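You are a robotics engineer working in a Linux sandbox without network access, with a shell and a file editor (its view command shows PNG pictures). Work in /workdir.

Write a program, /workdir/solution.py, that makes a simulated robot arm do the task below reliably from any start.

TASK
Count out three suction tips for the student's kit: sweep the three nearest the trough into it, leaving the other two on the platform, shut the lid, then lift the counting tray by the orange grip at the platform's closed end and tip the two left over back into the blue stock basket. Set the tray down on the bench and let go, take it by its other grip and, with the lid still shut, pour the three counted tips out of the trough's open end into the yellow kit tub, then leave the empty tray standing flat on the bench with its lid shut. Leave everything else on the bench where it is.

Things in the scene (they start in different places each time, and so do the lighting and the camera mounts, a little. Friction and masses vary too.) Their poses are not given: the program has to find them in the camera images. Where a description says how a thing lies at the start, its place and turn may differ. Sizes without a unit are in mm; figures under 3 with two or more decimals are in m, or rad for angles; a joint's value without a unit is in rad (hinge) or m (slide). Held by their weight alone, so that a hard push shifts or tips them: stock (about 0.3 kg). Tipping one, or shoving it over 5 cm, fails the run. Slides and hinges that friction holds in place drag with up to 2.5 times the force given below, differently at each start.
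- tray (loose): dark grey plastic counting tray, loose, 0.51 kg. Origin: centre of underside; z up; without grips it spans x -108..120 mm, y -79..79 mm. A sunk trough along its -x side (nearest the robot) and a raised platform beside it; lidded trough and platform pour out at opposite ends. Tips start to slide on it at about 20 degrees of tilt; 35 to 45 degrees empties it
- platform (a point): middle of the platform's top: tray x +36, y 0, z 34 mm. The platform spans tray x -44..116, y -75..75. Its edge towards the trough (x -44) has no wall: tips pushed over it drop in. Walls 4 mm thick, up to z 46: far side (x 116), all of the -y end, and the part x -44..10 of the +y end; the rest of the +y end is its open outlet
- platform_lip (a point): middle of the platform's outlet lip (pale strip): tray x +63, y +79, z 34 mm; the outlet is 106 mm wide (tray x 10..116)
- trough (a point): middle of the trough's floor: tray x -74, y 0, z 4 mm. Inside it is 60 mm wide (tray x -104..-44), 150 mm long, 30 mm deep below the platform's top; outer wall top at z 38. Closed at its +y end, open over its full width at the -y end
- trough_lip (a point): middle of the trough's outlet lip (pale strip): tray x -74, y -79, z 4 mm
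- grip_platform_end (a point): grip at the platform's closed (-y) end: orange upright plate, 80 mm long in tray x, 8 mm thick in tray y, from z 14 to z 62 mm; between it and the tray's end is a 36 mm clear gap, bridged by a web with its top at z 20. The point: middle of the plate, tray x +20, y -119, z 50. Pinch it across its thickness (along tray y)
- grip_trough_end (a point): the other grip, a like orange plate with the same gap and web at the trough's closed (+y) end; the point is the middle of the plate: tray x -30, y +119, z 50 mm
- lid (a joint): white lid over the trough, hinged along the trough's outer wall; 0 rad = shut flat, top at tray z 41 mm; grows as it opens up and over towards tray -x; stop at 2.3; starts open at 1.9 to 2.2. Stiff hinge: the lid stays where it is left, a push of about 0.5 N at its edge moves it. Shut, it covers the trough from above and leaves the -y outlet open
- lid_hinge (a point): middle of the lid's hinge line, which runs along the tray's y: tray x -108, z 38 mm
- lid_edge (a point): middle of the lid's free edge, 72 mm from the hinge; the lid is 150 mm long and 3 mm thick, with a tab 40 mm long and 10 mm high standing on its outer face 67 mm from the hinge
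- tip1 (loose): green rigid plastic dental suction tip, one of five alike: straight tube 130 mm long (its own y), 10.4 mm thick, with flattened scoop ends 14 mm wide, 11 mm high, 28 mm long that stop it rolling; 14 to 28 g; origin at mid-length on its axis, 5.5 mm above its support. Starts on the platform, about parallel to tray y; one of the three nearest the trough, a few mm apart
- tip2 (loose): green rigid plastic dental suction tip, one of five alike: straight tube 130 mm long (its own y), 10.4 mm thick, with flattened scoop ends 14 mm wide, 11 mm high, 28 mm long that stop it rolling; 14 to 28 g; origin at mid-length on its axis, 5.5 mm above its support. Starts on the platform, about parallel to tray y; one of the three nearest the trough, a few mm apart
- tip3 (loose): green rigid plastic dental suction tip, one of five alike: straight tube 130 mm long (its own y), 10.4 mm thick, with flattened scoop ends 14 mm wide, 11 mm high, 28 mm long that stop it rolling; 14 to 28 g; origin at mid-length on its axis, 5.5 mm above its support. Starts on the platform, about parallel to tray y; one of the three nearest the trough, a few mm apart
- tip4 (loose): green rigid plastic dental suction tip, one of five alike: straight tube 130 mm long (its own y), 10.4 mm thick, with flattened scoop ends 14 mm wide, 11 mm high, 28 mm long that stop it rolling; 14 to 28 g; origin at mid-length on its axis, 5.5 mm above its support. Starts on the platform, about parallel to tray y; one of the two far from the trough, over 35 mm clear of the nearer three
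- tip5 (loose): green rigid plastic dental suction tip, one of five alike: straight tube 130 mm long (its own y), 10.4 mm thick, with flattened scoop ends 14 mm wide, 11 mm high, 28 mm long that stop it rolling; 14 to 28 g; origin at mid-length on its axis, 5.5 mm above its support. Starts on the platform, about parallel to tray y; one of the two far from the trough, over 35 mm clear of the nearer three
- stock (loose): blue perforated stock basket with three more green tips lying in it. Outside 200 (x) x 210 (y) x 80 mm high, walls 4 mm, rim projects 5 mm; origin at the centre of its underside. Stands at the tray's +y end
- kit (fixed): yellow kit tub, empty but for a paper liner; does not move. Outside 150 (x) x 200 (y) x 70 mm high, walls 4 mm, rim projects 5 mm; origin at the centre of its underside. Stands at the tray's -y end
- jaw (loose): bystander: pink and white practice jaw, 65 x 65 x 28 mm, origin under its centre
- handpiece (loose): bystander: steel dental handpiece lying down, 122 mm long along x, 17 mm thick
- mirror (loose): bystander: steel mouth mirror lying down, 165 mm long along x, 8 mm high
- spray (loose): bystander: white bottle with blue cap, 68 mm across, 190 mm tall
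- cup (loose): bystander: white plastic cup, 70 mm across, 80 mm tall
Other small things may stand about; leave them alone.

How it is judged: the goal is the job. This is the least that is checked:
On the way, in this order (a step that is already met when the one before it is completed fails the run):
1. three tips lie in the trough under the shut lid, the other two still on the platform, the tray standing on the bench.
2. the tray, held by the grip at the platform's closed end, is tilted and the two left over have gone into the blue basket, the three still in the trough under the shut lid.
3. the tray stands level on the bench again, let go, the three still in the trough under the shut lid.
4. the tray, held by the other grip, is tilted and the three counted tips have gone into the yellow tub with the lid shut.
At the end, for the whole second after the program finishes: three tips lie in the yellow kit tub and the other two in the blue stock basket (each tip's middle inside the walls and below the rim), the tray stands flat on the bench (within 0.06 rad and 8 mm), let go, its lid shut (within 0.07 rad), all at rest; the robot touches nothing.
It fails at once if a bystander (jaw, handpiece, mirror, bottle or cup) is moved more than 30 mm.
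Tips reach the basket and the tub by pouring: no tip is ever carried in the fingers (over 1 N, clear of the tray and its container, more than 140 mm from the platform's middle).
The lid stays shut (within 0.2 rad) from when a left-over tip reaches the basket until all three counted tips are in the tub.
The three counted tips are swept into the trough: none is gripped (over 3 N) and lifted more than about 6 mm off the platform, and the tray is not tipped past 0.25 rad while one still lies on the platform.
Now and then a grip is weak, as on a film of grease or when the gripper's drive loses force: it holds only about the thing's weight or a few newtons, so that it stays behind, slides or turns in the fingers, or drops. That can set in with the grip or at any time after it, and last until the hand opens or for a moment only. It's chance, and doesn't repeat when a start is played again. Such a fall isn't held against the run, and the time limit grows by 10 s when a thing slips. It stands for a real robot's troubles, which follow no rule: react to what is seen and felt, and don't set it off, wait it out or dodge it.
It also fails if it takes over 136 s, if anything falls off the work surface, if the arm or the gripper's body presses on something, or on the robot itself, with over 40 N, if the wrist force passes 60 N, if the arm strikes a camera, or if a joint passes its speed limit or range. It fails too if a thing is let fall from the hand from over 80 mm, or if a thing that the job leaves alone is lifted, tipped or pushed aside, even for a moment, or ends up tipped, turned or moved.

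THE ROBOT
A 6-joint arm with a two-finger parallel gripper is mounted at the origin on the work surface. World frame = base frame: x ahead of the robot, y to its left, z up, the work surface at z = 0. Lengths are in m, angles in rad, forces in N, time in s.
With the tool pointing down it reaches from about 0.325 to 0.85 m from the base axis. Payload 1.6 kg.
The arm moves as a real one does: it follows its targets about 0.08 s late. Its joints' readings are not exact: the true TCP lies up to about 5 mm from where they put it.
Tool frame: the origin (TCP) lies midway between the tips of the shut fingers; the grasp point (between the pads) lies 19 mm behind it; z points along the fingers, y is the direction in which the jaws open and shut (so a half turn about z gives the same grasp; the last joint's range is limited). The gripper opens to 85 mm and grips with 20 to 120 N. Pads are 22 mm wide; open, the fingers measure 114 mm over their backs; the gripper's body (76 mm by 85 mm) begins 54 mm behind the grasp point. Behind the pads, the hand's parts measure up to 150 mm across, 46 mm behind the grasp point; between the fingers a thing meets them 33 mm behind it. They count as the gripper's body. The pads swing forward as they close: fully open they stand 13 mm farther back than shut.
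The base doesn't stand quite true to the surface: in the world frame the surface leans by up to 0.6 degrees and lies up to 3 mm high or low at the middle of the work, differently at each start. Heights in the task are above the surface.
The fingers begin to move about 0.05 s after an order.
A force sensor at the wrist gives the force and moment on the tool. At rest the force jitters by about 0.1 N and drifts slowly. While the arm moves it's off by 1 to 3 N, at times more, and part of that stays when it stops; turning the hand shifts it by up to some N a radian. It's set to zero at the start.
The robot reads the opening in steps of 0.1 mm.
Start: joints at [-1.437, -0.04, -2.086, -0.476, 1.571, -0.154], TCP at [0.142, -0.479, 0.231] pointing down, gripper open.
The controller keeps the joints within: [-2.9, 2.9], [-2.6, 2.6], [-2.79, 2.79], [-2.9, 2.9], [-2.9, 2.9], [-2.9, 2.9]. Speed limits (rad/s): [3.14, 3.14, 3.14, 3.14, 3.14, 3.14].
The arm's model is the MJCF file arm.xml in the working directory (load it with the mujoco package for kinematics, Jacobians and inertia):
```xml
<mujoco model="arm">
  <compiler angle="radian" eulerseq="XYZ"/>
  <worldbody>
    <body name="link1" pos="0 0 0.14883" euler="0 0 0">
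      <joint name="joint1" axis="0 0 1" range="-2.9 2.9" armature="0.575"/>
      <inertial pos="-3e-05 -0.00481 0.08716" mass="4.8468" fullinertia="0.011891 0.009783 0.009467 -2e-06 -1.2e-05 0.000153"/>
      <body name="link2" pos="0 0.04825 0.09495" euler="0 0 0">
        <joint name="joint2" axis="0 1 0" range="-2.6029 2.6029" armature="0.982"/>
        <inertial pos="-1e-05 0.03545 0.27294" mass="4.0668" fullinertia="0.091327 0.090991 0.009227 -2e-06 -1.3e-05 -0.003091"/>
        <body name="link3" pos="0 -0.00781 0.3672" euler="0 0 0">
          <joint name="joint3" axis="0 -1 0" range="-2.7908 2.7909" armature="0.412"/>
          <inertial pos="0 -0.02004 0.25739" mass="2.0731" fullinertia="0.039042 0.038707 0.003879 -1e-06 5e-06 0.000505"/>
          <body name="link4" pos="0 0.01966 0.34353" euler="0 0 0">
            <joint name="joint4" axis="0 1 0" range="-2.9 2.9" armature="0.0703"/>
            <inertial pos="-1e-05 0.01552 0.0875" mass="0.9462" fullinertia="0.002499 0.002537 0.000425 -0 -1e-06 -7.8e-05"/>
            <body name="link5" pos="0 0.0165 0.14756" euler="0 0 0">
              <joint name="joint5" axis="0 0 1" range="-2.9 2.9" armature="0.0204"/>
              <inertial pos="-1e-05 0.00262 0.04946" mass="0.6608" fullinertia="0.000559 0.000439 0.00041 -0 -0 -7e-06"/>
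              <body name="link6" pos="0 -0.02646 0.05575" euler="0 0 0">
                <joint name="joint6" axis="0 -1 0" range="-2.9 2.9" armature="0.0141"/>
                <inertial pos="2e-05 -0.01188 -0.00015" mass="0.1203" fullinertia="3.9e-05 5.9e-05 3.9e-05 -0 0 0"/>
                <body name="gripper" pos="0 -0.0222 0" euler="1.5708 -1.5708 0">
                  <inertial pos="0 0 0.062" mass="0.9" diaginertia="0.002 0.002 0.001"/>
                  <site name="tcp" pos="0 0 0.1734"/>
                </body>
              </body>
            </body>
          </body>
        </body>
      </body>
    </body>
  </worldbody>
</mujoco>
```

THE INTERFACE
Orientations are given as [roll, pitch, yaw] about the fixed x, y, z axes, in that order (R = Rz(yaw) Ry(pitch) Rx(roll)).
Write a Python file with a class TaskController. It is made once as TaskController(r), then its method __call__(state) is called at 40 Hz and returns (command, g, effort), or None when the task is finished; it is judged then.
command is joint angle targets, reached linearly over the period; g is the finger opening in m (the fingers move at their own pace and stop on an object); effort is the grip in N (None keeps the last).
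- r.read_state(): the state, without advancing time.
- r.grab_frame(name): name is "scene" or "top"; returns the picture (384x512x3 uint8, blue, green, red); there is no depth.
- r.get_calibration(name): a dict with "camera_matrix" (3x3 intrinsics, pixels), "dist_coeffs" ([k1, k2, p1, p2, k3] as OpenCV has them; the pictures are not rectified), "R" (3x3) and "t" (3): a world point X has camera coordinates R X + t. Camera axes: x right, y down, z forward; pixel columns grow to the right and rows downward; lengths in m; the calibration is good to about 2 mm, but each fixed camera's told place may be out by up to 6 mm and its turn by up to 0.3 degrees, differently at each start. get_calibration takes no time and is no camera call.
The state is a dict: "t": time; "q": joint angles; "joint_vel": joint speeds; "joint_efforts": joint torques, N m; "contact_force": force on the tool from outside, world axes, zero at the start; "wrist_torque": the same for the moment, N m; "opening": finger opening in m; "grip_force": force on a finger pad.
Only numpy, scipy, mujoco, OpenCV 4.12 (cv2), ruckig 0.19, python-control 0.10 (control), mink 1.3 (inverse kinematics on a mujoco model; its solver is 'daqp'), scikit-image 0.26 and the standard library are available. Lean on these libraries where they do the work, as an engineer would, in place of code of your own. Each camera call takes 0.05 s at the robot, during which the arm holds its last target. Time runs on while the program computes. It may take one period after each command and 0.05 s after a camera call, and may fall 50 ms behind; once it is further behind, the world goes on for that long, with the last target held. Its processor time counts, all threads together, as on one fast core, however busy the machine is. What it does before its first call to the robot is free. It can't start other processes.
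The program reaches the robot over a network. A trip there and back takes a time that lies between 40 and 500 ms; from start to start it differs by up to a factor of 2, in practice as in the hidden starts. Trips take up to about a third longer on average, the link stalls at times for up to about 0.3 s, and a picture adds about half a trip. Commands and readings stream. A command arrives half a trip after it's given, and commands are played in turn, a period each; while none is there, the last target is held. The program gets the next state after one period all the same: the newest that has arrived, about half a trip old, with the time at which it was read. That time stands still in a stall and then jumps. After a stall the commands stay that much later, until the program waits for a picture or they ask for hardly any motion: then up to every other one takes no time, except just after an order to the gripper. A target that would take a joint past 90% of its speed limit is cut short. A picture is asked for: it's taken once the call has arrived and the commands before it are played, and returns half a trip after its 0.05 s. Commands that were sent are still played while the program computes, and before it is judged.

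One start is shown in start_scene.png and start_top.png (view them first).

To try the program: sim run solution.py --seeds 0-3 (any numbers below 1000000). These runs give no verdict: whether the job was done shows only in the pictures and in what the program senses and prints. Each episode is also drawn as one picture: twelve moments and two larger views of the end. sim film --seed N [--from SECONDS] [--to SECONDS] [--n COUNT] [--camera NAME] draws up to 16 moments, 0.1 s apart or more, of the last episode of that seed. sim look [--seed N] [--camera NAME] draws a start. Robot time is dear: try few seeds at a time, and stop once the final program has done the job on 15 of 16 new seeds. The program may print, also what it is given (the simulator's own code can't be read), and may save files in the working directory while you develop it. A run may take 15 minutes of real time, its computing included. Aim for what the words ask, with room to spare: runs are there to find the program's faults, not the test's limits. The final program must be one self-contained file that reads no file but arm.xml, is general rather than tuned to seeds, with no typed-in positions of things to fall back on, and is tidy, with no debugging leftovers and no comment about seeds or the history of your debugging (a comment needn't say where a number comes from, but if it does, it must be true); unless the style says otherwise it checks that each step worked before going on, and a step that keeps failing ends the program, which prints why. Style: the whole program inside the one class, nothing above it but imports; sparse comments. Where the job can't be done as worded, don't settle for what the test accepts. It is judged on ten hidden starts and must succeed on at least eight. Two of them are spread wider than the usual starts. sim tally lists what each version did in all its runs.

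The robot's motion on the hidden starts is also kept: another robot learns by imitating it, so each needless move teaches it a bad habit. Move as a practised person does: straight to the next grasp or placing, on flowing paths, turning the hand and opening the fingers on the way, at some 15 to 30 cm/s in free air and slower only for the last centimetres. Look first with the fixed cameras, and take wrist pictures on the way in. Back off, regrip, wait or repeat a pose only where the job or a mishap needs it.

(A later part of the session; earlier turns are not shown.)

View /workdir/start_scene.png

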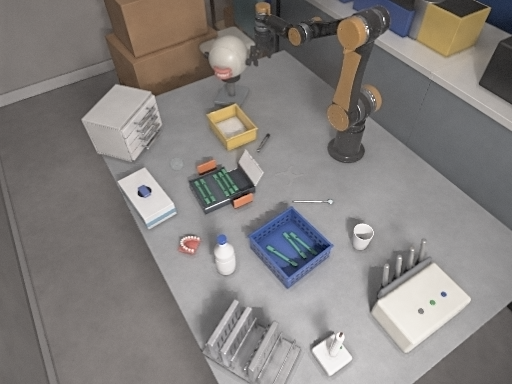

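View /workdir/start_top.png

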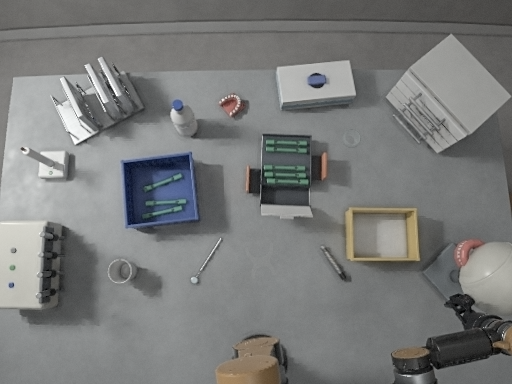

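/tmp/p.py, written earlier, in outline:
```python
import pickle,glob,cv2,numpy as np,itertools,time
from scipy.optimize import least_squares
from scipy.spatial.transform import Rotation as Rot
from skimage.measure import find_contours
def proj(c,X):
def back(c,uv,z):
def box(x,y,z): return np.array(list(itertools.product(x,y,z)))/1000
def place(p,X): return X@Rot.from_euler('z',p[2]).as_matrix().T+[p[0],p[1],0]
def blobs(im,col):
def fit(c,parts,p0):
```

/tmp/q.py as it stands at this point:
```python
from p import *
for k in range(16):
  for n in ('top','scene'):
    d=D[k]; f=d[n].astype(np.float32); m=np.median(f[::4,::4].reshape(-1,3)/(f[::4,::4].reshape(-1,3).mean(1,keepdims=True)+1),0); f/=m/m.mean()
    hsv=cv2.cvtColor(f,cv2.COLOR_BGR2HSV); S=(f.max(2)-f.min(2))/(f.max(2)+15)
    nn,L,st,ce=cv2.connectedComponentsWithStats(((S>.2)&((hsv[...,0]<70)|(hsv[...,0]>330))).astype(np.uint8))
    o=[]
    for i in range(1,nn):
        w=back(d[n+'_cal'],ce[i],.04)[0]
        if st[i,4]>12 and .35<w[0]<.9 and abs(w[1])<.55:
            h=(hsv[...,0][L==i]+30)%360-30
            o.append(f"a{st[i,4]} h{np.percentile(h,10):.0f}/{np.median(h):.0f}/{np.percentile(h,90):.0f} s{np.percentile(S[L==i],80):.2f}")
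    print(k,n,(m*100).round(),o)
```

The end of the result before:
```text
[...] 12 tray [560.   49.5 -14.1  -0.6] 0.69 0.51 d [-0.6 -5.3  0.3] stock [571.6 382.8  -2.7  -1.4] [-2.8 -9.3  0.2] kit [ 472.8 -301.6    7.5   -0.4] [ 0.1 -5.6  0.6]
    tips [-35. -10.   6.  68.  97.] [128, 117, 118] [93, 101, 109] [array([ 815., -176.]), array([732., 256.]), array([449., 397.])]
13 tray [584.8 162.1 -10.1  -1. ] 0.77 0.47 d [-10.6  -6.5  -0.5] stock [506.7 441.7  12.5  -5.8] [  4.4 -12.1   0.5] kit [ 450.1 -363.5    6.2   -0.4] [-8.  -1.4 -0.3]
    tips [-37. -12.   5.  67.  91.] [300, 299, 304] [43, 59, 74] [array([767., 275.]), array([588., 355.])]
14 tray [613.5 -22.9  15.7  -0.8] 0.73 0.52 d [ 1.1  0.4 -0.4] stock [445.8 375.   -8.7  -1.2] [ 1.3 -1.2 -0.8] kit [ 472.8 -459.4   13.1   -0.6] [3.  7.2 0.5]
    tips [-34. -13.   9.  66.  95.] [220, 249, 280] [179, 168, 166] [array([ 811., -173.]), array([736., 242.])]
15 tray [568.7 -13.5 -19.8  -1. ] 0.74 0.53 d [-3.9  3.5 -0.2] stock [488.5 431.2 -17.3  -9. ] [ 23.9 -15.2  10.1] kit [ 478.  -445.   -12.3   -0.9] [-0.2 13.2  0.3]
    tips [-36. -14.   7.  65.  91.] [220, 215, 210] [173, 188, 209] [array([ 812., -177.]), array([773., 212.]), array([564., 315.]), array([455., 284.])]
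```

```bash
cd /workdir; cat > core.py <<'E'
import itertools

import cv2
import mujoco
import numpy as np
from scipy.optimize import least_squares
from scipy.spatial.transform import Rotation
from skimage.measure import find_contours


class TaskController:
    DT = 0.025
    DOWN = np.diag([1.0, -1.0, -1.0, 1.0])
    COLOURS = {"orange": (17.5, 8.5, 0.17), "blue": (225, 25, 0.25), "yellow": (42, 10, 0.2),
               "wrist": (29, 9, 0.2), "green": (140, 40, 0.2)}

    def __init__(self, r):
        self.r = r
        self.model = mujoco.MjModel.from_xml_path("arm.xml")
        self.data = mujoco.MjData(self.model)
        self.steps = self.job()
        self.log=[]

    def __call__(self, state):
        self.state = state
        try:
            next(self.steps)
        except StopIteration:
            return None
        self.log.append((state,self.q.copy()))
        return self.q.copy(), self.gap, self.effort

    @staticmethod
    def frame(pose):
        T = np.eye(4)
        T[:3, :3] = Rotation.from_euler("xyz", pose[3:]).as_matrix()
        T[:3, 3] = pose[:3]
        return T

    @staticmethod
    def pose(T):
        return np.r_[T[:3, 3], Rotation.from_matrix(T[:3, :3]).as_euler("xyz")]

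    def hand(self, q):
        self.data.qpos[:] = q
        mujoco.mj_kinematics(self.model, self.data)
        T = np.eye(4)
        T[:3, :3] = self.data.site_xmat[0].reshape(3, 3)
        T[:3, 3] = self.data.site_xpos[0]
        return T @ self.flip

    def solve(self, T, q):
        J = np.zeros((6, 6))
        for _ in range(20):
            H = self.hand(q)
            error = np.r_[T[:3, 3] - H[:3, 3], cv2.Rodrigues(T[:3, :3] @ H[:3, :3].T)[0][:, 0]]
            if np.abs(error).max() < 3e-5:
                return q
            mujoco.mj_comPos(self.model, self.data)
            mujoco.mj_jacSite(self.model, self.data, J[:3], J[3:], 0)
            q = q + J.T @ np.linalg.solve(J @ J.T + 1e-5 * np.eye(6), error)
        raise RuntimeError('ik')

    def job(self):
        import pickle,time,sys
        self.q=np.array(self.state['q']); self.gap=.036; self.effort=60
        self.flip=np.diag([1.,-1,-1,1])
        if self.hand(self.q)[0,0]<0: self.flip=np.diag([-1.,1,-1,1])
        p0=self.pose(self.hand(self.q)); print(p0,np.diag(self.flip))
        rng=np.random.default_rng(int(abs(self.q[0])*1e7))
        p1=np.array([.62+rng.uniform(-.04,.04),rng.uniform(-.12,.12),.1,0,0,rng.uniform(-.35,.35)])
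        pm=np.array([.25,-.3,.23,0,0,p0[5]*.7])
        def mv(f,n):
            for s in np.linspace(0,1,n):
                self.q=self.solve(self.frame(f(s*s*(3-2*s))),self.q); yield
        yield from mv(lambda s:(1-s)**2*p0+2*s*(1-s)*pm+s*s*p1,130)
        for _ in range(4): yield
        d={}
        for n in ('top','scene'):
            d[n]=self.r.grab_frame(n); d[n+'_cal']=self.r.get_calibration(n); d[n+'_st']=self.r.read_state()
        d['q']=self.q; d['log']=self.log
        pickle.dump(d,open(f'data/h{time.time_ns()}.pkl','wb'))
E
sim run core.py --seeds 0-11 | grep -v "^  printed"; python -c "
import pickle,glob,cv2,numpy as np
D=[pickle.load(open(f,'rb')) for f in sorted(glob.glob('data/h*.pkl'))]
im=[d['top'][40:260,160:360] for d in D[:4]]+[d['scene'][50:270,130:330] for d in D[:4]]
cv2.imwrite('/tmp/m.png',cv2.resize(np.vstack([np.hstack(im[i:i+4]) for i in range(0,8,4)]),None,fx=2.5,fy=2.5,interpolation=cv2.INTER_CUBIC))
np.set_printoptions(precision=4,suppress=True)
for d in D: print(d['top_st']['t'],d['top_st']['q']-d['q'],d['scene_st']['q']-d['q'],d['scene_st']['contact_force'],d['scene_st']['wrist_torque'])
"
```

View /tmp/m.png

```text
seed 0: ran (5.54 s, 0.06 s of it while the program computed)
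  peaks (forces smoothed over 0.04 s; joint_speed as a share of its limit): {'wrist_N': 0.71, 'joint_speed': 0.28}
    [ 1.41681178e-01 -4.78879415e-01  2.29938259e-01 -9.77192335e-04
      4.31964952e-03 -1.28255051e+00] [ 1. -1. -1.  1.]
seed 1: ran (5.58 s)
  peaks (forces smoothed over 0.04 s; joint_speed as a share of its limit): {'wrist_N': 0.62, 'joint_speed': 0.28}
    [ 1.40809656e-01 -4.78236448e-01  2.29611487e-01 -9.49156529e-04
      4.88934727e-03 -1.28416771e+00] [ 1. -1. -1.  1.]
seed 2: ran (5.82 s)
  peaks (forces smoothed over 0.04 s; joint_speed as a share of its limit): {'wrist_N': 0.67, 'joint_speed': 0.31}
    [ 1.42078964e-01 -4.77881682e-01  2.29611302e-01 -2.79568299e-04
      4.81319820e-03 -1.28184169e+00] [ 1. -1. -1.  1.]
seed 3: ran (5.9 s)
  peaks (forces smoothed over 0.04 s; joint_speed as a share of its limit): {'wrist_N': 0.64, 'joint_speed': 0.29}
    [ 0.14262216 -0.47780641  0.22960695  0.00220451  0.00441997 -1.28182913] [ 1. -1. -1.  1.]
seed 4: ran (5.75 s)
  peaks (forces smoothed over 0.04 s; joint_speed as a share of its limit): {'wrist_N': 0.73, 'joint_speed': 0.28}
    [ 1.40813757e-01 -4.78229946e-01  2.29607549e-01 -9.38137495e-04
      4.91941311e-03 -1.28414544e+00] [ 1. -1. -1.  1.]
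seed 5: ran (5.77 s)
  peaks (forces smoothed over 0.04 s; joint_speed as a share of its limit): {'wrist_N': 0.68, 'joint_speed': 0.24}
    [ 1.41976015e-01 -4.77875612e-01  2.28745175e-01 -4.12882171e-04
      6.58929137e-03 -1.28179687e+00] [ 1. -1. -1.  1.]
seed 6: ran (5.76 s)
  peaks (forces smoothed over 0.04 s; joint_speed as a share of its limit): {'wrist_N': 3.5, 'joint_speed': 0.24}
    [ 1.40789572e-01 -4.78240507e-01  2.29625550e-01 -9.87639304e-04
      4.87129318e-03 -1.28420881e+00] [ 1. -1. -1.  1.]
seed 7: ran (5.81 s)
  peaks (forces smoothed over 0.04 s; joint_speed as a share of its limit): {'wrist_N': 3.99, 'joint_speed': 0.25}
    [ 0.14261029 -0.4787162   0.23079964  0.00130815  0.00216655 -1.28183385] [ 1. -1. -1.  1.]
seed 8: ran (6.01 s)
  peaks (forces smoothed over 0.04 s; joint_speed as a share of its limit): {'wrist_N': 4.27, 'joint_speed': 0.26}
    [ 1.40931418e-01 -4.79089549e-01  2.30774621e-01 -1.27057244e-03
      2.65661971e-03 -1.28418806e+00] [ 1. -1. -1.  1.]
seed 9: ran (5.5 s)
  peaks (forces smoothed over 0.04 s; joint_speed as a share of its limit): {'wrist_N': 0.81, 'joint_speed': 0.25}
    [ 1.40817519e-01 -4.78234067e-01  2.29636081e-01 -9.83918494e-04
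      4.88591453e-03 -1.28413963e+00] [ 1. -1. -1.  1.]
seed 10: ran (6.04 s)
  peaks (forces smoothed over 0.04 s; joint_speed as a share of its limit): {'wrist_N': 2.0, 'joint_speed': 0.29}
    [ 1.40812397e-01 -4.78228145e-01  2.29592398e-01 -9.26799211e-04
      4.94732135e-03 -1.28413162e+00] [ 1. -1. -1.  1.]
seed 11: ran (5.67 s)
  peaks (forces smoothed over 0.04 s; joint_speed as a share of its limit): {'wrist_N': 0.65, 'joint_speed': 0.23}
    [ 1.41671864e-01 -4.77973516e-01  2.28728582e-01 -1.20181144e-04
      6.54695648e-03 -1.28263631e+00] [ 1. -1. -1.  1.]
seed 0 drawn, picture: /workdir/pics/film_28_0.png
seed 1 drawn, picture: /workdir/pics/film_28_1.png
seed 2 drawn, picture: /workdir/pics/film_28_2.png
seed 3 drawn, picture: /workdir/pics/film_28_3.png
seed 4 drawn, picture: /workdir/pics/film_28_4.png
seed 5 drawn, picture: /workdir/pics/film_28_5.png
seed 6 drawn, picture: /workdir/pics/film_28_6.png
seed 7 drawn, picture: /workdir/pics/film_28_7.png
seed 8 drawn, picture: /workdir/pics/film_28_8.png
seed 9 drawn, picture: /workdir/pics/film_28_9.png
seed 10 drawn, picture: /workdir/pics/film_28_10.png
seed 11 drawn, picture: /workdir/pics/film_28_11.png
12 run
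3.7833 [ 0.0017 -0.0008 -0.0008  0.      0.001  -0.0006] [-0.      0.     -0.      0.      0.0001 -0.0006] [0.0528 0.0152 0.292 ] [-0.0025  0.0001  0.0099]
3.675 [ 0.0012 -0.0008 -0.0008 -0.      0.0007 -0.    ] [ 0.0003 -0.     -0.0001  0.      0.0001 -0.0001] [ 0.1835  1.2786 -0.1633] [-0.      0.0057  0.0162]
3.7417 [ 0.0015 -0.0006 -0.0007  0.      0.0008 -0.0002] [ 0.0002 -0.0001 -0.0001 -0.      0.0002 -0.0002] [-0.9969 -0.2373 -0.0766] [0.0002 0.0411 0.009 ]
3.7917 [ 0.0014 -0.0008 -0.0008 -0.      0.0008 -0.0006] [-0.      0.     -0.0001 -0.      0.0001 -0.0004] [-0.5379 -0.0035 -0.2518] [-0.0139  0.0091  0.0003]
3.6833 [ 0.001  -0.0008 -0.0008 -0.      0.0007 -0.0001] [ 0.0001 -0.     -0.     -0.      0.     -0.    ] [ 0.4617 -0.0974  0.1414] [-0.0154 -0.0206  0.0124]
3.6833 [ 0.0011 -0.0008 -0.0007 -0.      0.0009  0.    ] [ 0.0001  0.     -0.     -0.      0.     -0.    ] [-0.3803 -0.7835  0.1169] [-0.0378  0.0171  0.0221]
3.85 [ 0.0002 -0.0004 -0.0005  0.0001  0.0007 -0.    ] [ 0.0001 -0.     -0.0001  0.      0.0001 -0.    ] [-0.8891 -0.4061 -0.0446] [-0.0029  0.0257 -0.026 ]
3.8 [ 0.0006 -0.0006 -0.0006 -0.0002  0.0006  0.    ] [ 0.0006 -0.     -0.     -0.0001  0.      0.    ] [-0.6758  0.0153 -0.2126] [-0.0054  0.0201  0.0069]
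3.6583 [ 0.0002 -0.0008 -0.0008 -0.      0.0009 -0.0001] [-0.0011 -0.0001 -0.0001 -0.     -0.003  -0.0001] [ 0.0456  0.268  -0.4636] [-0.0147 -0.0107  0.002 ]
3.9 [ 0.0002 -0.0004 -0.0004 -0.0006  0.0005 -0.0003] [ 0.0002  0.     -0.     -0.      0.     -0.    ] [0.6781 0.2949 0.0329] [-0.0082 -0.0022 -0.0125]
3.65 [ 0.0001 -0.0006 -0.0007 -0.0001  0.0009 -0.    ] [-0.0015 -0.     -0.     -0.     -0.003  -0.    ] [0.1984 0.1707 0.2391] [-0.006  -0.0076  0.011 ]
3.875 [ 0.0006 -0.0006 -0.0006 -0.      0.0007 -0.    ] [ 0.0004 -0.     -0.      0.      0.0001 -0.    ] [ 0.1745 -0.5895  0.034 ] [ 0.0074 -0.0048  0.0041]
```

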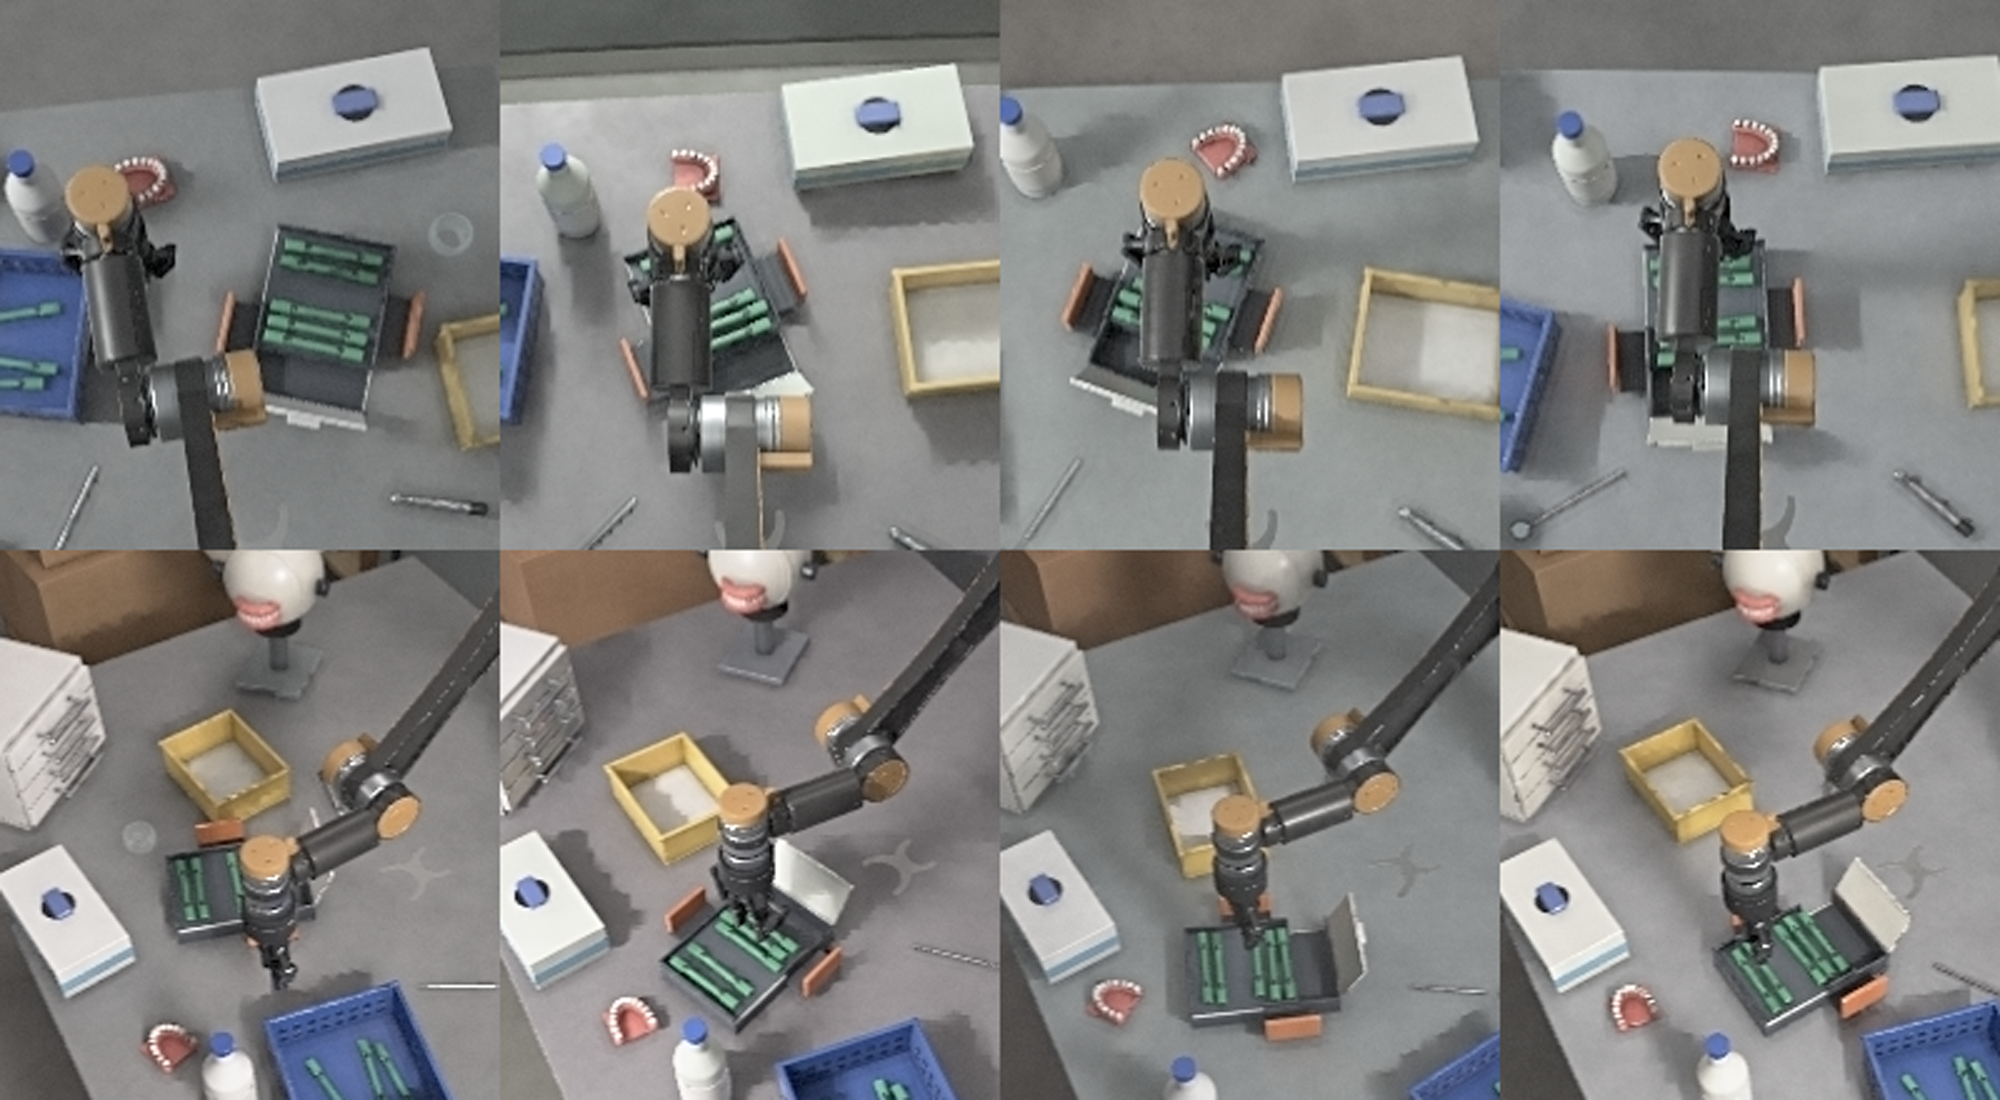

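```bash
cd /workdir; cat > /tmp/q.py <<'E'
from p import *
import sys; sys.path.insert(0,'/workdir')
from core import TaskController as TC
t=TC(None); t.flip=np.diag([1.,-1,-1,1])
H=[pickle.load(open(f,'rb')) for f in sorted(glob.glob('/workdir/data/h*.pkl'))]
np.set_printoptions(precision=2)
for d in H:
    F=np.array([s['contact_force'] for s,q in d['log']]); i=np.linalg.norm(F,axis=1).argmax()
    Q=np.array([q for s,q in d['log']]); Qs=np.array([s['q'] for s,q in d['log']])
    lag=min(range(30),key=lambda k:np.abs(Qs[40+k:100+k]-Q[40:100]).sum())
    print(i,F[i],t.hand(d['log'][i][0]['q'])[:3,3],'lag',lag*.025, 'jit',np.abs(np.diff(Qs[40:100],2,axis=0)).max(0)*1000)
a=np.linspace(0,2*np.pi,32,endpoint=False)
obs=[]
for d in H:
  for n in('top','scene'):
    T=t.hand(d[n+'_st']['q']); c=d[n+'_cal']; u=proj(c,T[:3,3]+T[:3,2]*.31)
    b=min(blobs(d[n],'cap'),key=lambda b:np.linalg.norm(b['c']-u)); obs.append((T,c,b))
def cyl(T,r,z0,z1): return np.r_[np.c_[r*np.cos(a),r*np.sin(a),a*0+z0],np.c_[r*np.cos(a),r*np.sin(a),a*0+z1]]@T[:3,:3].T+T[:3,3]
def res(p,k=None):
    return np.concatenate([(proj(c,cyl(T,*p[:3]))@U).max(0)-(b['pts']@U).max(0) for T,c,b in obs])
r=least_squares(res,[.03,.29,.31],loss='soft_l1'); print(r.x*1000)
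for i,(T,c,b) in enumerate(obs):
    h=(proj(c,cyl(T,*r.x))@U).max(0)-(b['pts']@U).max(0)
    s=least_squares(lambda p:h+p[:2]@U+p[2],[0,0,0],loss='cauchy',f_scale=.3)
    print(i%2,s.x,np.round(s.fun,1))
E
python /tmp/q.py
```

View /workdir/pics/film_28_8.png

```text
88 [-2.53  0.97 -1.15] [ 0.34 -0.22  0.19] lag 0.5 jit [37.95 13.84 13.68 11.01  1.22 15.41]
80 [-0.39  0.65  3.72] [ 0.31 -0.26  0.2 ] lag 0.42500000000000004 jit [36.51 19.83  8.3  15.37  1.2   2.56]
106 [-3.67 -0.42  0.3 ] [ 0.48 -0.09  0.15] lag 0.4 jit [36.85 21.85  9.94 14.19  1.09 12.7 ]
114 [ 1.96  0.4  -2.37] [ 0.49 -0.07  0.15] lag 0.55 jit [16.73  9.09  6.08  6.37  1.04  6.08]
124 [0.19 3.48 0.01] [0.55 0.01 0.12] lag 0.45 jit [29.32 16.21 16.53 12.57  1.41  7.98]
104 [-1.58 -2.97 -0.11] [ 0.44 -0.17  0.16] lag 0.47500000000000003 jit [31.69 15.35  5.42 13.76  2.58  0.79]
54 [1.74 3.   0.07] [ 0.19 -0.4   0.22] lag 0.6000000000000001 jit [65.91 54.14 54.97  5.82  2.7  15.08]
74 [-2.73 -2.56  1.56] [ 0.25 -0.34  0.21] lag 0.55 jit [68.27 32.89 38.42  5.95  4.89  5.52]
91 [0.37 3.54 0.06] [ 0.39 -0.21  0.18] lag 0.375 jit [15.46 10.89 10.14  5.72  4.17  4.  ]
114 [-3.9  -9.37  0.48] [ 0.44 -0.12  0.15] lag 0.55 jit [34.48 15.79  6.75 15.43  0.19 14.63]
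117 [ 3.63 -1.74  1.33] [ 0.52 -0.11  0.13] lag 0.4 jit [27.4  18.83  9.82 11.57  0.3   4.17]
63 [-3.54 -2.19  0.98] [ 0.19 -0.4   0.22] lag 0.625 jit [32.3  33.32 32.33  6.12  3.73  6.61]
[ 31.84 258.07 281.41]
0 [ 1.08 -1.38 -0.27] [ 0.1  1.4  3.2  0.7 -1.5 -2.7 -2.7 -1.8 -0.   1.5  0.6  0.  -0.1 -0.1 -0.1 -0.   0.   0.1  0.3  0.1 -0.7 -0.9 -0.8 -0.8]
1 [ 1.54  1.61 -0.79] [-3.  -1.6  0.1  0.   0.1  0.3 -0.1 -0.3 -0.2 -0.   0.2  0.   0.1  0.1 -0.4 -0.5 -0.   1.2  1.5  0.5 -1.1 -2.2 -2.9 -3.3]
0 [0.03 3.14 1.04] [ 4.2  5.   5.4  5.1  2.3  0.1 -1.1 -1.2 -0.2  1.6  1.   0.  -0.1 -0.1  0.2  0.7  0.2 -0.3 -0.  -0.1 -0.6  0.   1.5  2.5]
1 [-2.46  1.2  -0.35] [-3.2 -1.6 -0.1  0.2  0.1  0.1  0.4 -0.5 -1.3 -1.2 -0.7 -0.1  0.   0.2  0.7  0.5 -0.4 -0.4  0.4  1.6 -0.  -1.6 -2.7 -3.3]
0 [ 0.75 -1.18 -1.13] [ 0.   0.6  1.   0.1 -3.  -5.  -5.9 -5.4 -3.7 -0.9  0.4 -0.2 -0.   0.   0.  -0.   0.   0.1  0.1  0.  -0.1 -0.1 -0.1 -0.2]
1 [ 3.13 -4.07  1.12] [-0.7 -0.1  0.8  1.3  0.7  0.1 -0.4 -0.6 -0.4 -0.1  0.1  0.1  0.6  1.6  0.6 -0.7 -1.5 -1.3 -0.1 -0.   1.   2.6  1.2  0. ]
0 [ 1.77  0.47 -1.  ] [ 0.   0.9  1.5  0.8 -2.1 -4.1 -4.9 -4.5 -2.9 -0.3  0.7  0.   0.   0.  -0.   0.  -0.   0.   0.  -0.1  0.   0.  -0.1 -0.1]
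1 [-0.45 -1.18  0.19] [-2.4 -1.4 -0.1  0.5  0.4  0.1 -0.2 -0.2  0.2  0.5 -0.9 -2.  -2.4 -1.9 -0.8  0.1  0.5  1.  -0.  -0.1  0.6  0.  -1.2 -2.1]
0 [2.27 4.36 0.5 ] [ 0.6  2.9  4.4  4.8  2.1 -0.4 -1.9 -2.2 -1.5 -0.   1.6  0.9  0.3  0.1 -0.  -0.3 -0.3 -0.1  0.1  0.5  0.  -0.1  0.  -0.1]
1 [ 0.71 -3.5   1.65] [-0.9 -0.3  0.7  0.8  0.4  0.2 -0.1 -0.   0.5 -0.4 -1.  -1.  -0.3  0.1  1.   2.4  2.7  3.2  3.5  1.7  0.5 -0.1 -0.1 -0.3]
0 [ 0.77  1.75 -1.21] [-0.1  0.   0.7  1.2  0.  -2.  -3.3 -3.4 -2.5 -0.5  1.   0.4 -0.1  0.   0.1  0.  -0.1 -0.  -0.1 -0.   0.1  0.2  0.  -0.2]
1 [ 0.38 -1.33  0.4 ] [-4.  -1.1 -0.1  1.2  1.8  1.2  0.7  0.3  0.  -0.2 -0.3 -0.4 -0.4  0.3  1.   1.6  1.5  0.1 -1.8 -4.7 -6.6 -7.3 -7.1 -6. ]
0 [ 0.71  1.74 -1.07] [-0.1 -0.1  0.6  1.1 -2.2 -4.9 -6.4 -6.6 -5.6 -3.6 -0.4  0.3 -0.   0.   0.2  0.  -0.1 -0.1 -0.1 -0.   0.1  0.1  0.1 -0. ]
1 [ 0.57 -4.75  3.9 ] [-2.1 -0.9  0.6  1.9  1.6  0.6 -0.   0.  -0.2 -0.5 -0.4  0.2  1.3  3.1  4.9  4.6  2.2  0.1 -0.9 -1.6 -1.2  0.2 -0.  -1.4]
0 [ 0.21  2.61 -0.64] [-0.1 -0.   0.8  1.4 -0.6 -3.2 -4.7 -5.2 -4.4 -2.4  0.6  1.5  1.   0.  -0.9 -1.4 -1.9 -1.5 -0.1  0.2  0.1  0.1 -0.  -0. ]
1 [ 1.5  -2.34  0.92] [-6.1 -4.6 -2.3 -0.1  0.2 -0.   0.1  0.4  0.  -0.6 -1.  -1.1 -0.5  0.1  1.   2.4  4.2  4.8  4.9  2.3 -0.  -2.1 -4.4 -5.9]
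0 [-1.46 -1.6  -0.49] [-0.2  0.   0.7  0.6 -2.3 -4.1 -4.8 -4.3 -2.5  0.   1.8  0.3 -0.5 -0.   0.2 -0.3 -0.7 -0.4  0.2  0.4  0.2  0.  -0.1 -0.2]
1 [ 1.95 -0.94  0.67] [-5.7 -4.2 -2.   0.2  0.5  0.2 -0.2 -0.4 -0.4 -0.1  0.1  0.2  0.7  0.  -0.7 -1.  -0.6  0.3  1.7  1.6 -0.1 -2.4 -4.2 -5.5]
0 [ 2.05 -0.4  -1.02] [-0.1 -0.1  0.3 -0.2 -3.7 -6.1 -7.2 -7.2 -5.8 -3.2  0.1  0.  -0.1  0.3  0.5 -0.  -1.1 -1.3 -1.4 -1.2 -0.1  0.7  0.5  0.2]
1 [-1.49 -1.82  0.65] [-2.4 -1.6 -0.5  0.3  0.1 -0.1 -0.1  0.3  0.8  1.3 -0.1 -1.8 -2.7 -2.3 -1.6 -0.6  0.   0.3 -0.1  0.5  1.6  0.8 -0.4 -1.6]
0 [ 0.01  3.09 -1.19] [-0.1 -0.1  0.1  0.5 -0.1 -2.8 -4.6 -5.1 -4.4 -2.7  0.   0.6  0.1 -0.1 -0.  -0.1 -0.   0.  -0.   0.1 -0.   0.   0.1  0. ]
1 [-0.5  -1.23 -0.22] [-5.1 -4.2 -3.  -1.4 -0.  -0.   0.1  0.1  0.3  0.2 -0.2 -0.8 -1.1 -0.7 -0.1  0.9  1.9  1.8  1.8  1.6  0.1 -1.8 -3.4 -4.6]
0 [ 1.73  0.64 -1.27] [-0.2  0.3  0.8  0.3 -2.5 -4.3 -5.3 -5.  -3.5 -1.1  0.2 -0.1 -0.   0.   0.1 -0.   0.   0.1 -0.1  0.1  0.1 -0.  -0.1 -0.2]
1 [ 0.13 -1.52  1.24] [-1.9 -1.1 -0.   0.5  0.1  0.1 -0.2 -0.1  0.3 -1.  -2.2 -2.8 -2.7 -1.2  0.   1.3  1.9  2.7  2.2  0.8 -0.2 -0.3  0.2 -0.9]
```

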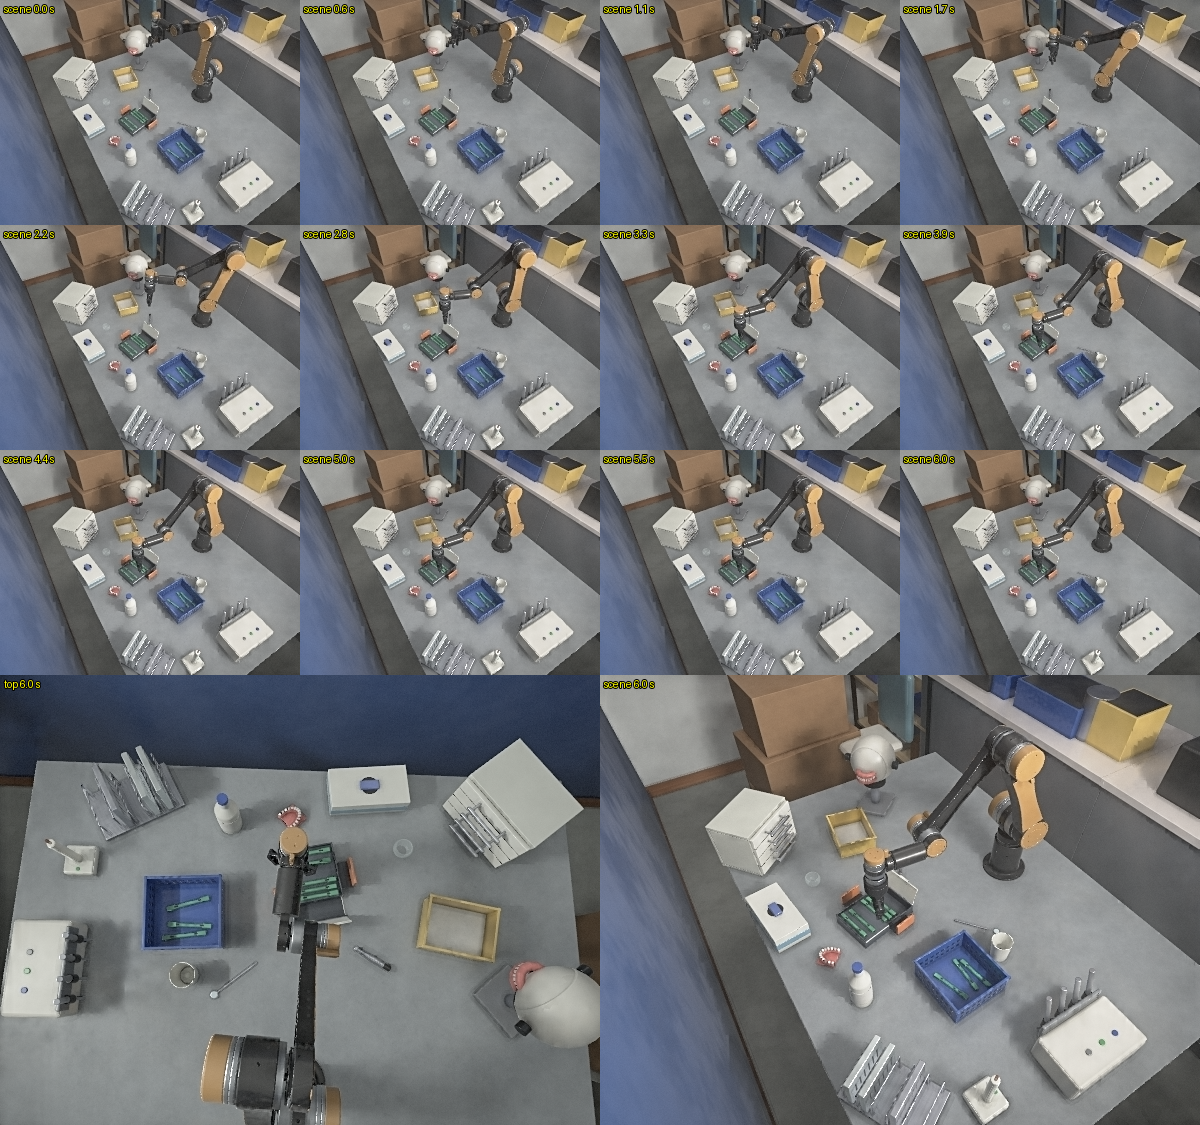

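```bash
cd /workdir; cat > /tmp/q.py <<'E'
from p import *
import sys; sys.path.insert(0,'/workdir')
from core import TaskController as TC
t=TC(None); t.flip=np.diag([1.,-1,-1,1])
H=[pickle.load(open(f,'rb')) for f in sorted(glob.glob('/workdir/data/h*.pkl'))]
np.set_printoptions(precision=2)
a=np.linspace(0,2*np.pi,32,endpoint=False)
def dist(uv,pts):
    h=uv[cv2.convexHull(uv.astype(np.float32),returnPoints=False)[:,0]]
    e=np.roll(h,-1,0)-h; n=np.c_[e[:,1],-e[:,0]]/np.linalg.norm(e,axis=1)[:,None]
    return (pts@n.T-(h*n).sum(1)).max(1)
obs=[]
for d in H:
  for n in('top','scene'):
    T=t.hand(d[n+'_st']['q']); c=d[n+'_cal']; u=proj(c,T[:3,3]+T[:3,2]*.28)
    b=min(blobs(d[n],'cap'),key=lambda b:np.linalg.norm(b['c']-u)); obs.append((T,c,b))
def cyl(T,r,z0,z1): return np.r_[np.c_[r*np.cos(a),r*np.sin(a),a*0+z0],np.c_[r*np.cos(a),r*np.sin(a),a*0+z1]]@T[:3,:3].T+T[:3,3]
def res(p):
    return np.concatenate([dist(proj(c,cyl(T,p[0],p[1]-p[2],p[1]))+p[3+2*i:5+2*i],b['pts']) for i,(T,c,b) in enumerate(obs)]+[p[3:]*.1])
p=np.r_[.03,.28,.02,np.concatenate([b['c']-proj(c,T[:3,3]+T[:3,2]*.27) for T,c,b in obs])]
r=least_squares(res,p,loss='cauchy',f_scale=.4,x_scale=np.r_[[.002]*3,[1]*48]); print(r.x[:3]*1000); S=r.x[3:].reshape(-1,2,2); print(S.reshape(-1,4),S.mean(0),S.std(0))
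ims=[]
for i,(T,c,b) in enumerate(obs[:12]):
    im=H[i//2][('top','scene')[i%2]]; o=(b['c']-30).astype(int); z=cv2.resize(im[o[1]:o[1]+60,o[0]:o[0]+60],None,fx=5,fy=5,interpolation=cv2.INTER_CUBIC)
    uv=proj(c,cyl(T,r.x[0],r.x[1]-r.x[2],r.x[1]))+r.x[3+2*i:5+2*i]
    cv2.polylines(z,[cv2.convexHull(((uv-o+.5)*5).astype(np.int32))],True,(255,0,0)); cv2.polylines(z,[((b['pts']-o+.5)*5).astype(np.int32)],True,(0,255,0)); ims.append(z)
top=np.vstack([np.hstack(ims[0::2]),np.hstack(ims[1::2])])
# ortho views
rows=[]
for k in (0,9):
  row=[]
  for z in (0,.12,.25):
    xs=np.linspace(1,0,600);ys=np.linspace(.2,-.8,600); G=np.stack(np.meshgrid(xs,ys,[z],indexing='ij'),-1)[:,:,0]
    o=0
    for n in('top','scene'):
        uv=proj(D[k][n+'_cal'],G).astype(np.float32); o=o+cv2.remap(D[k][n],uv[...,0],uv[...,1],1)*.5
    o=o.astype(np.uint8); o[::60]=(0,0,255); o[:,::60]=(0,0,255); row.append(o)
  rows.append(np.hstack(row))
cv2.imwrite('/tmp/m.png',np.vstack([top]+rows))
E
python /tmp/q.py
```

View /tmp/m.png

```text
[  43.2  -126.97    6.46]
[[-15.88 -48.31  -3.44 -66.09]
 [ -8.49 -42.19  -6.36 -70.66]
 [ -7.42 -48.56  -2.77 -69.86]
 [ -4.62 -47.46  -7.75 -68.83]
 [ -1.69 -41.13  -4.99 -71.74]
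 [  7.16 -45.05  -3.47 -71.8 ]
 [  5.1  -35.39  -5.68 -70.91]
 [  7.42 -46.09  -6.96 -72.14]
 [  0.84 -47.55  -4.73 -71.93]
 [  3.29 -38.49  -6.06 -73.87]
 [ 11.27 -40.39  -8.48 -72.23]
 [ -6.05 -39.06  -2.42 -69.5 ]] [[ -0.76 -43.31]
 [ -5.26 -70.8 ]] [[7.66 4.25]
 [1.89 1.94]]
```

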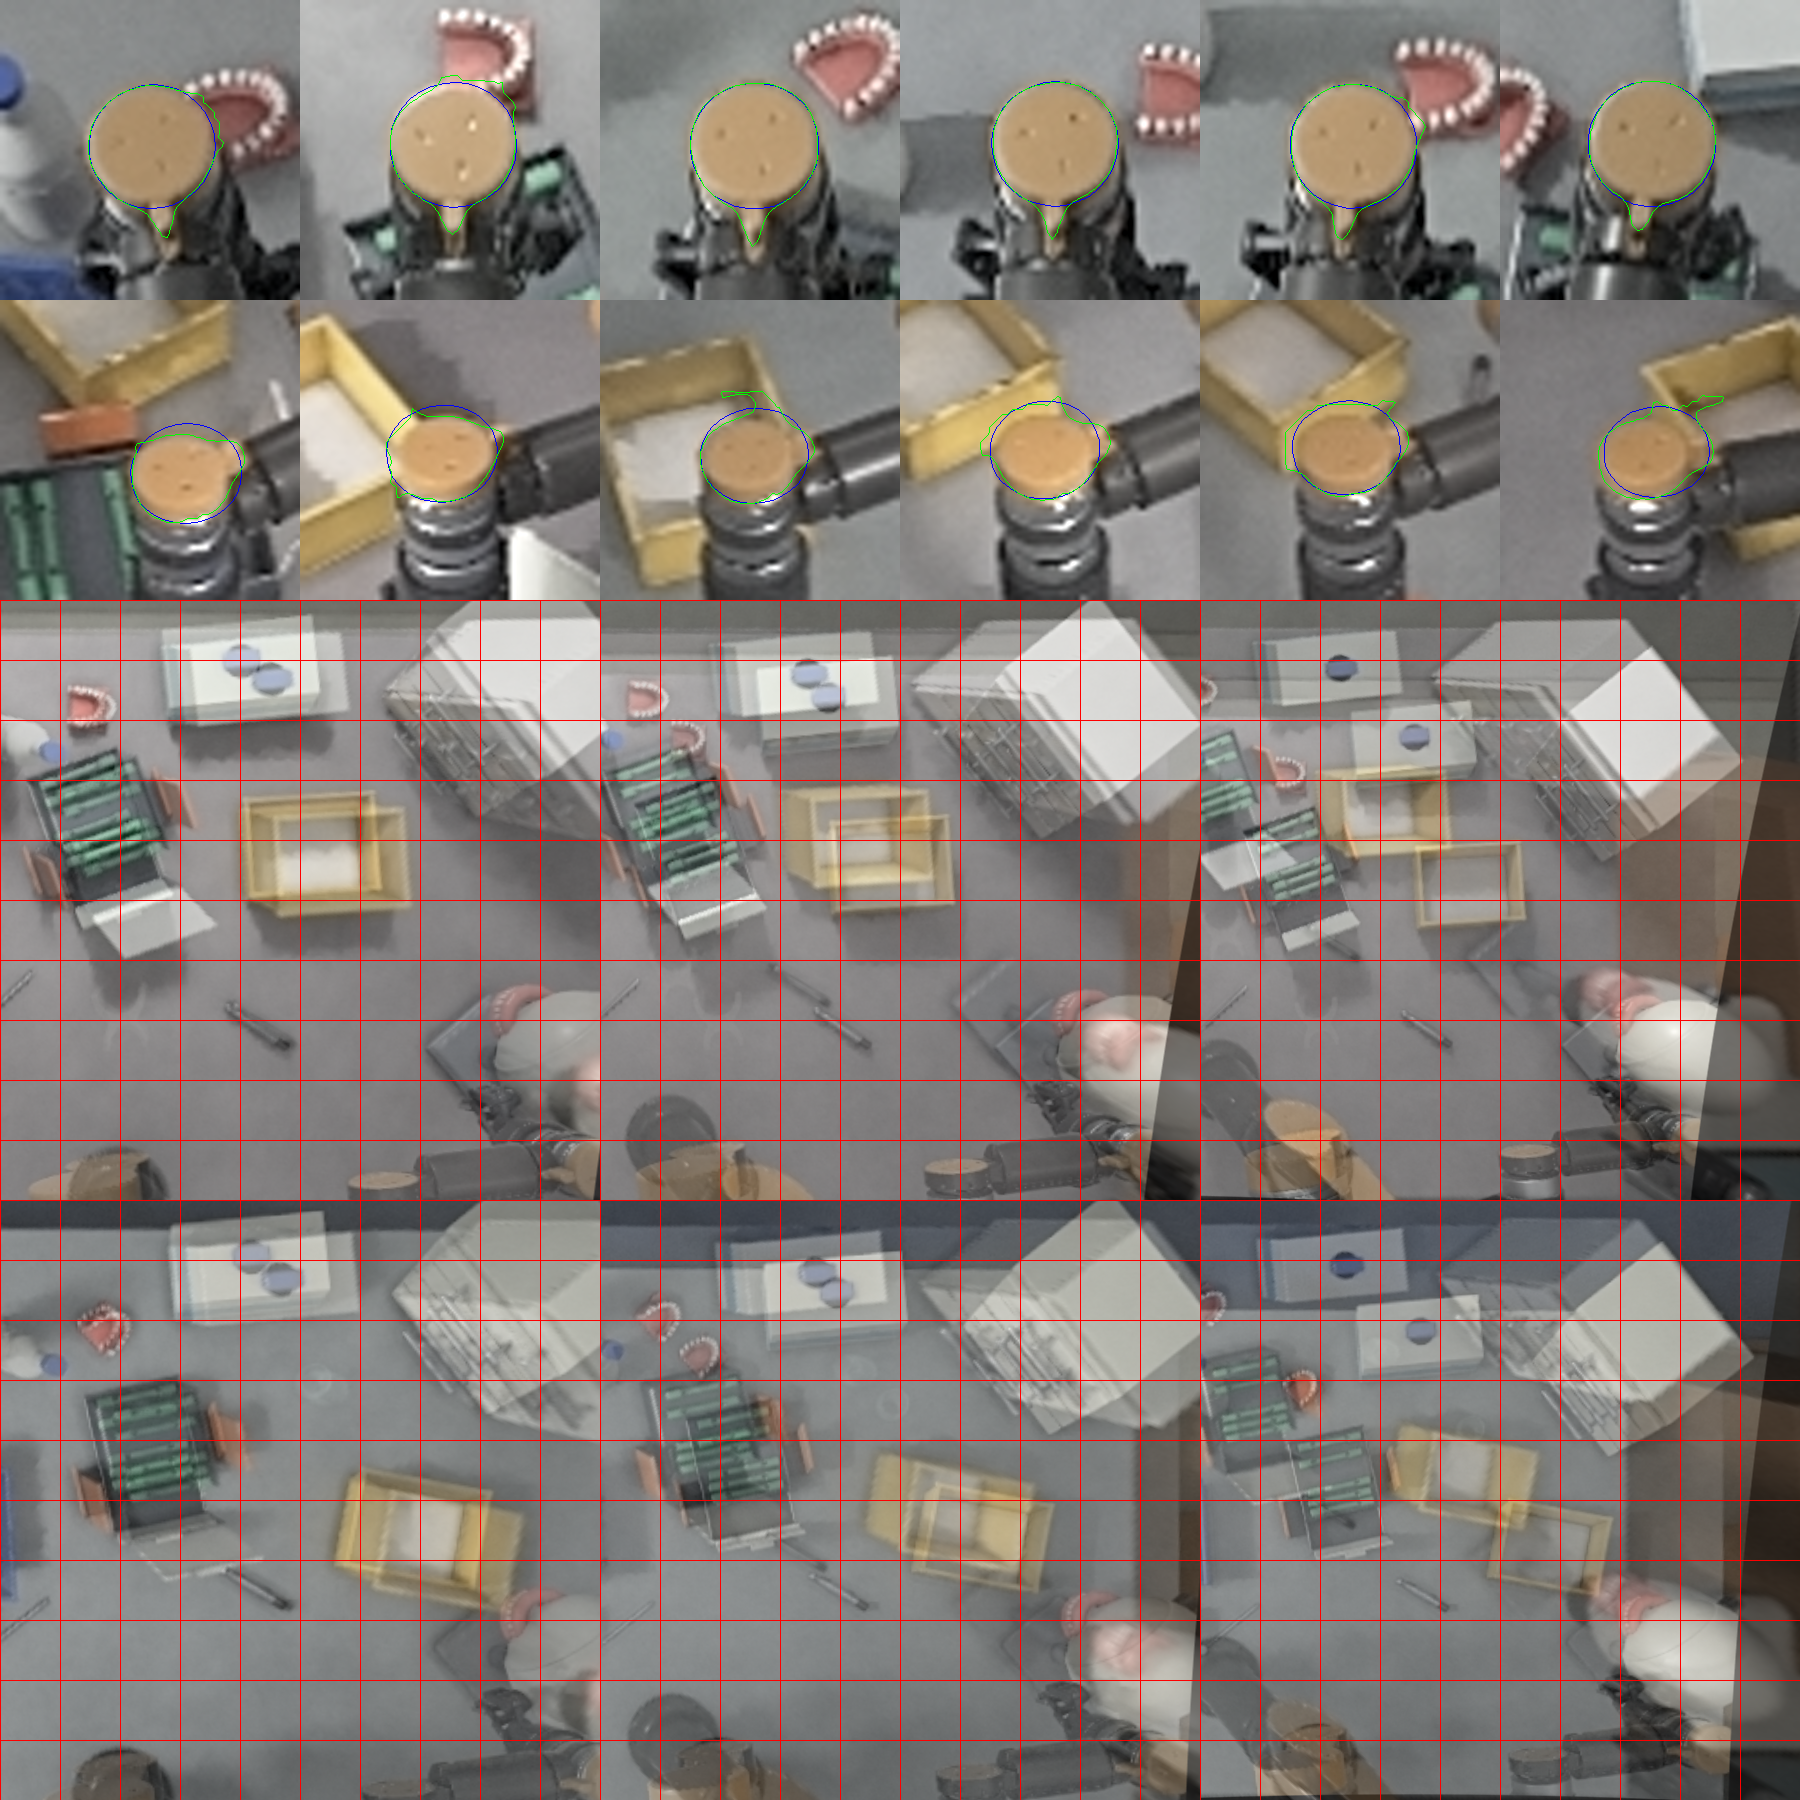

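```bash
cd /workdir; python - <<'E'
s=open('/tmp/q.py').read()
s=s[:s.index('def res(p)')]+'''
for z in (.272,.278,.284):
 for h in (.008,.016):
  out=[]
  for T,c,b in obs:
    p0=b['c']-proj(c,T[:3,3]+T[:3,2]*z)
    r=least_squares(lambda p:dist(proj(c,cyl(T,p[2]/1000,z-h,z))+p[:2],b['pts']),np.r_[p0,30],loss='cauchy',f_scale=.4); out.append(np.r_[r.x,r.cost])
  S=np.array(out).reshape(-1,2,4); print(z,h,S.mean(0).ravel(),S.std(0).ravel())
print(S.reshape(-1,8))
'''
open('/tmp/q.py','w').write(s)
E
python /tmp/q.py
```

```text
0.272 0.008 [ 0.51 -0.23 30.1  10.12  0.4  -0.77 35.95 11.89] [1.12 1.74 0.3  2.4  1.74 1.2  2.37 5.56]
0.272 0.016 [ 0.46 -0.71 29.44 10.3   0.25 -1.7  33.11 13.04] [1.14 1.73 0.3  2.32 1.46 1.29 2.39 5.83]
0.278 0.008 [ 0.53  0.7  29.9  10.12  0.52  0.55 35.86 11.89] [1.12 1.72 0.3  2.4  1.75 1.2  2.36 5.55]
0.278 0.016 [ 0.49  0.21 29.24 10.31  0.36 -0.38 33.   13.03] [1.13 1.71 0.3  2.32 1.48 1.29 2.39 5.83]
0.284 0.008 [ 0.56  1.64 29.71 10.12  0.63  1.89 35.77 11.88] [1.15 1.71 0.3  2.4  1.76 1.2  2.36 5.55]
0.284 0.016 [ 0.52  1.15 29.04 10.33  0.48  0.95 32.89 13.02] [1.13 1.7  0.3  2.31 1.5  1.29 2.38 5.83]
[[ 0.49 -1.63 28.97 11.74  1.68  3.55 29.54  6.66]
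 [-2.08  2.21 29.53 13.18 -2.05  3.13 30.7   7.65]
 [ 0.79 -0.75 29.03  8.51  2.98 -0.69 32.07 16.5 ]
 [ 1.74  0.65 28.79  9.01 -0.75  0.63 33.3  10.14]
 [ 0.98  3.25 28.95 11.99  0.61 -0.66 35.15  8.49]
 [ 0.67  1.96 28.43  6.56  0.89 -0.13 36.1  16.76]
 [ 0.6   2.08 29.19  9.57 -1.07  1.27 32.   29.  ]
 [ 0.48  2.57 28.93 13.    2.1   1.29 29.37 15.8 ]
 [-1.14 -1.68 29.52 11.93  2.4   1.32 34.21 11.29]
 [ 1.94  0.51 29.33 13.06 -0.73 -0.35 36.04 12.43]
 [-0.1   3.49 28.87  7.33 -0.05  1.01 30.76  8.93]
 [ 1.8   1.14 28.89  8.03 -0.3   0.98 35.45 12.54]]
```

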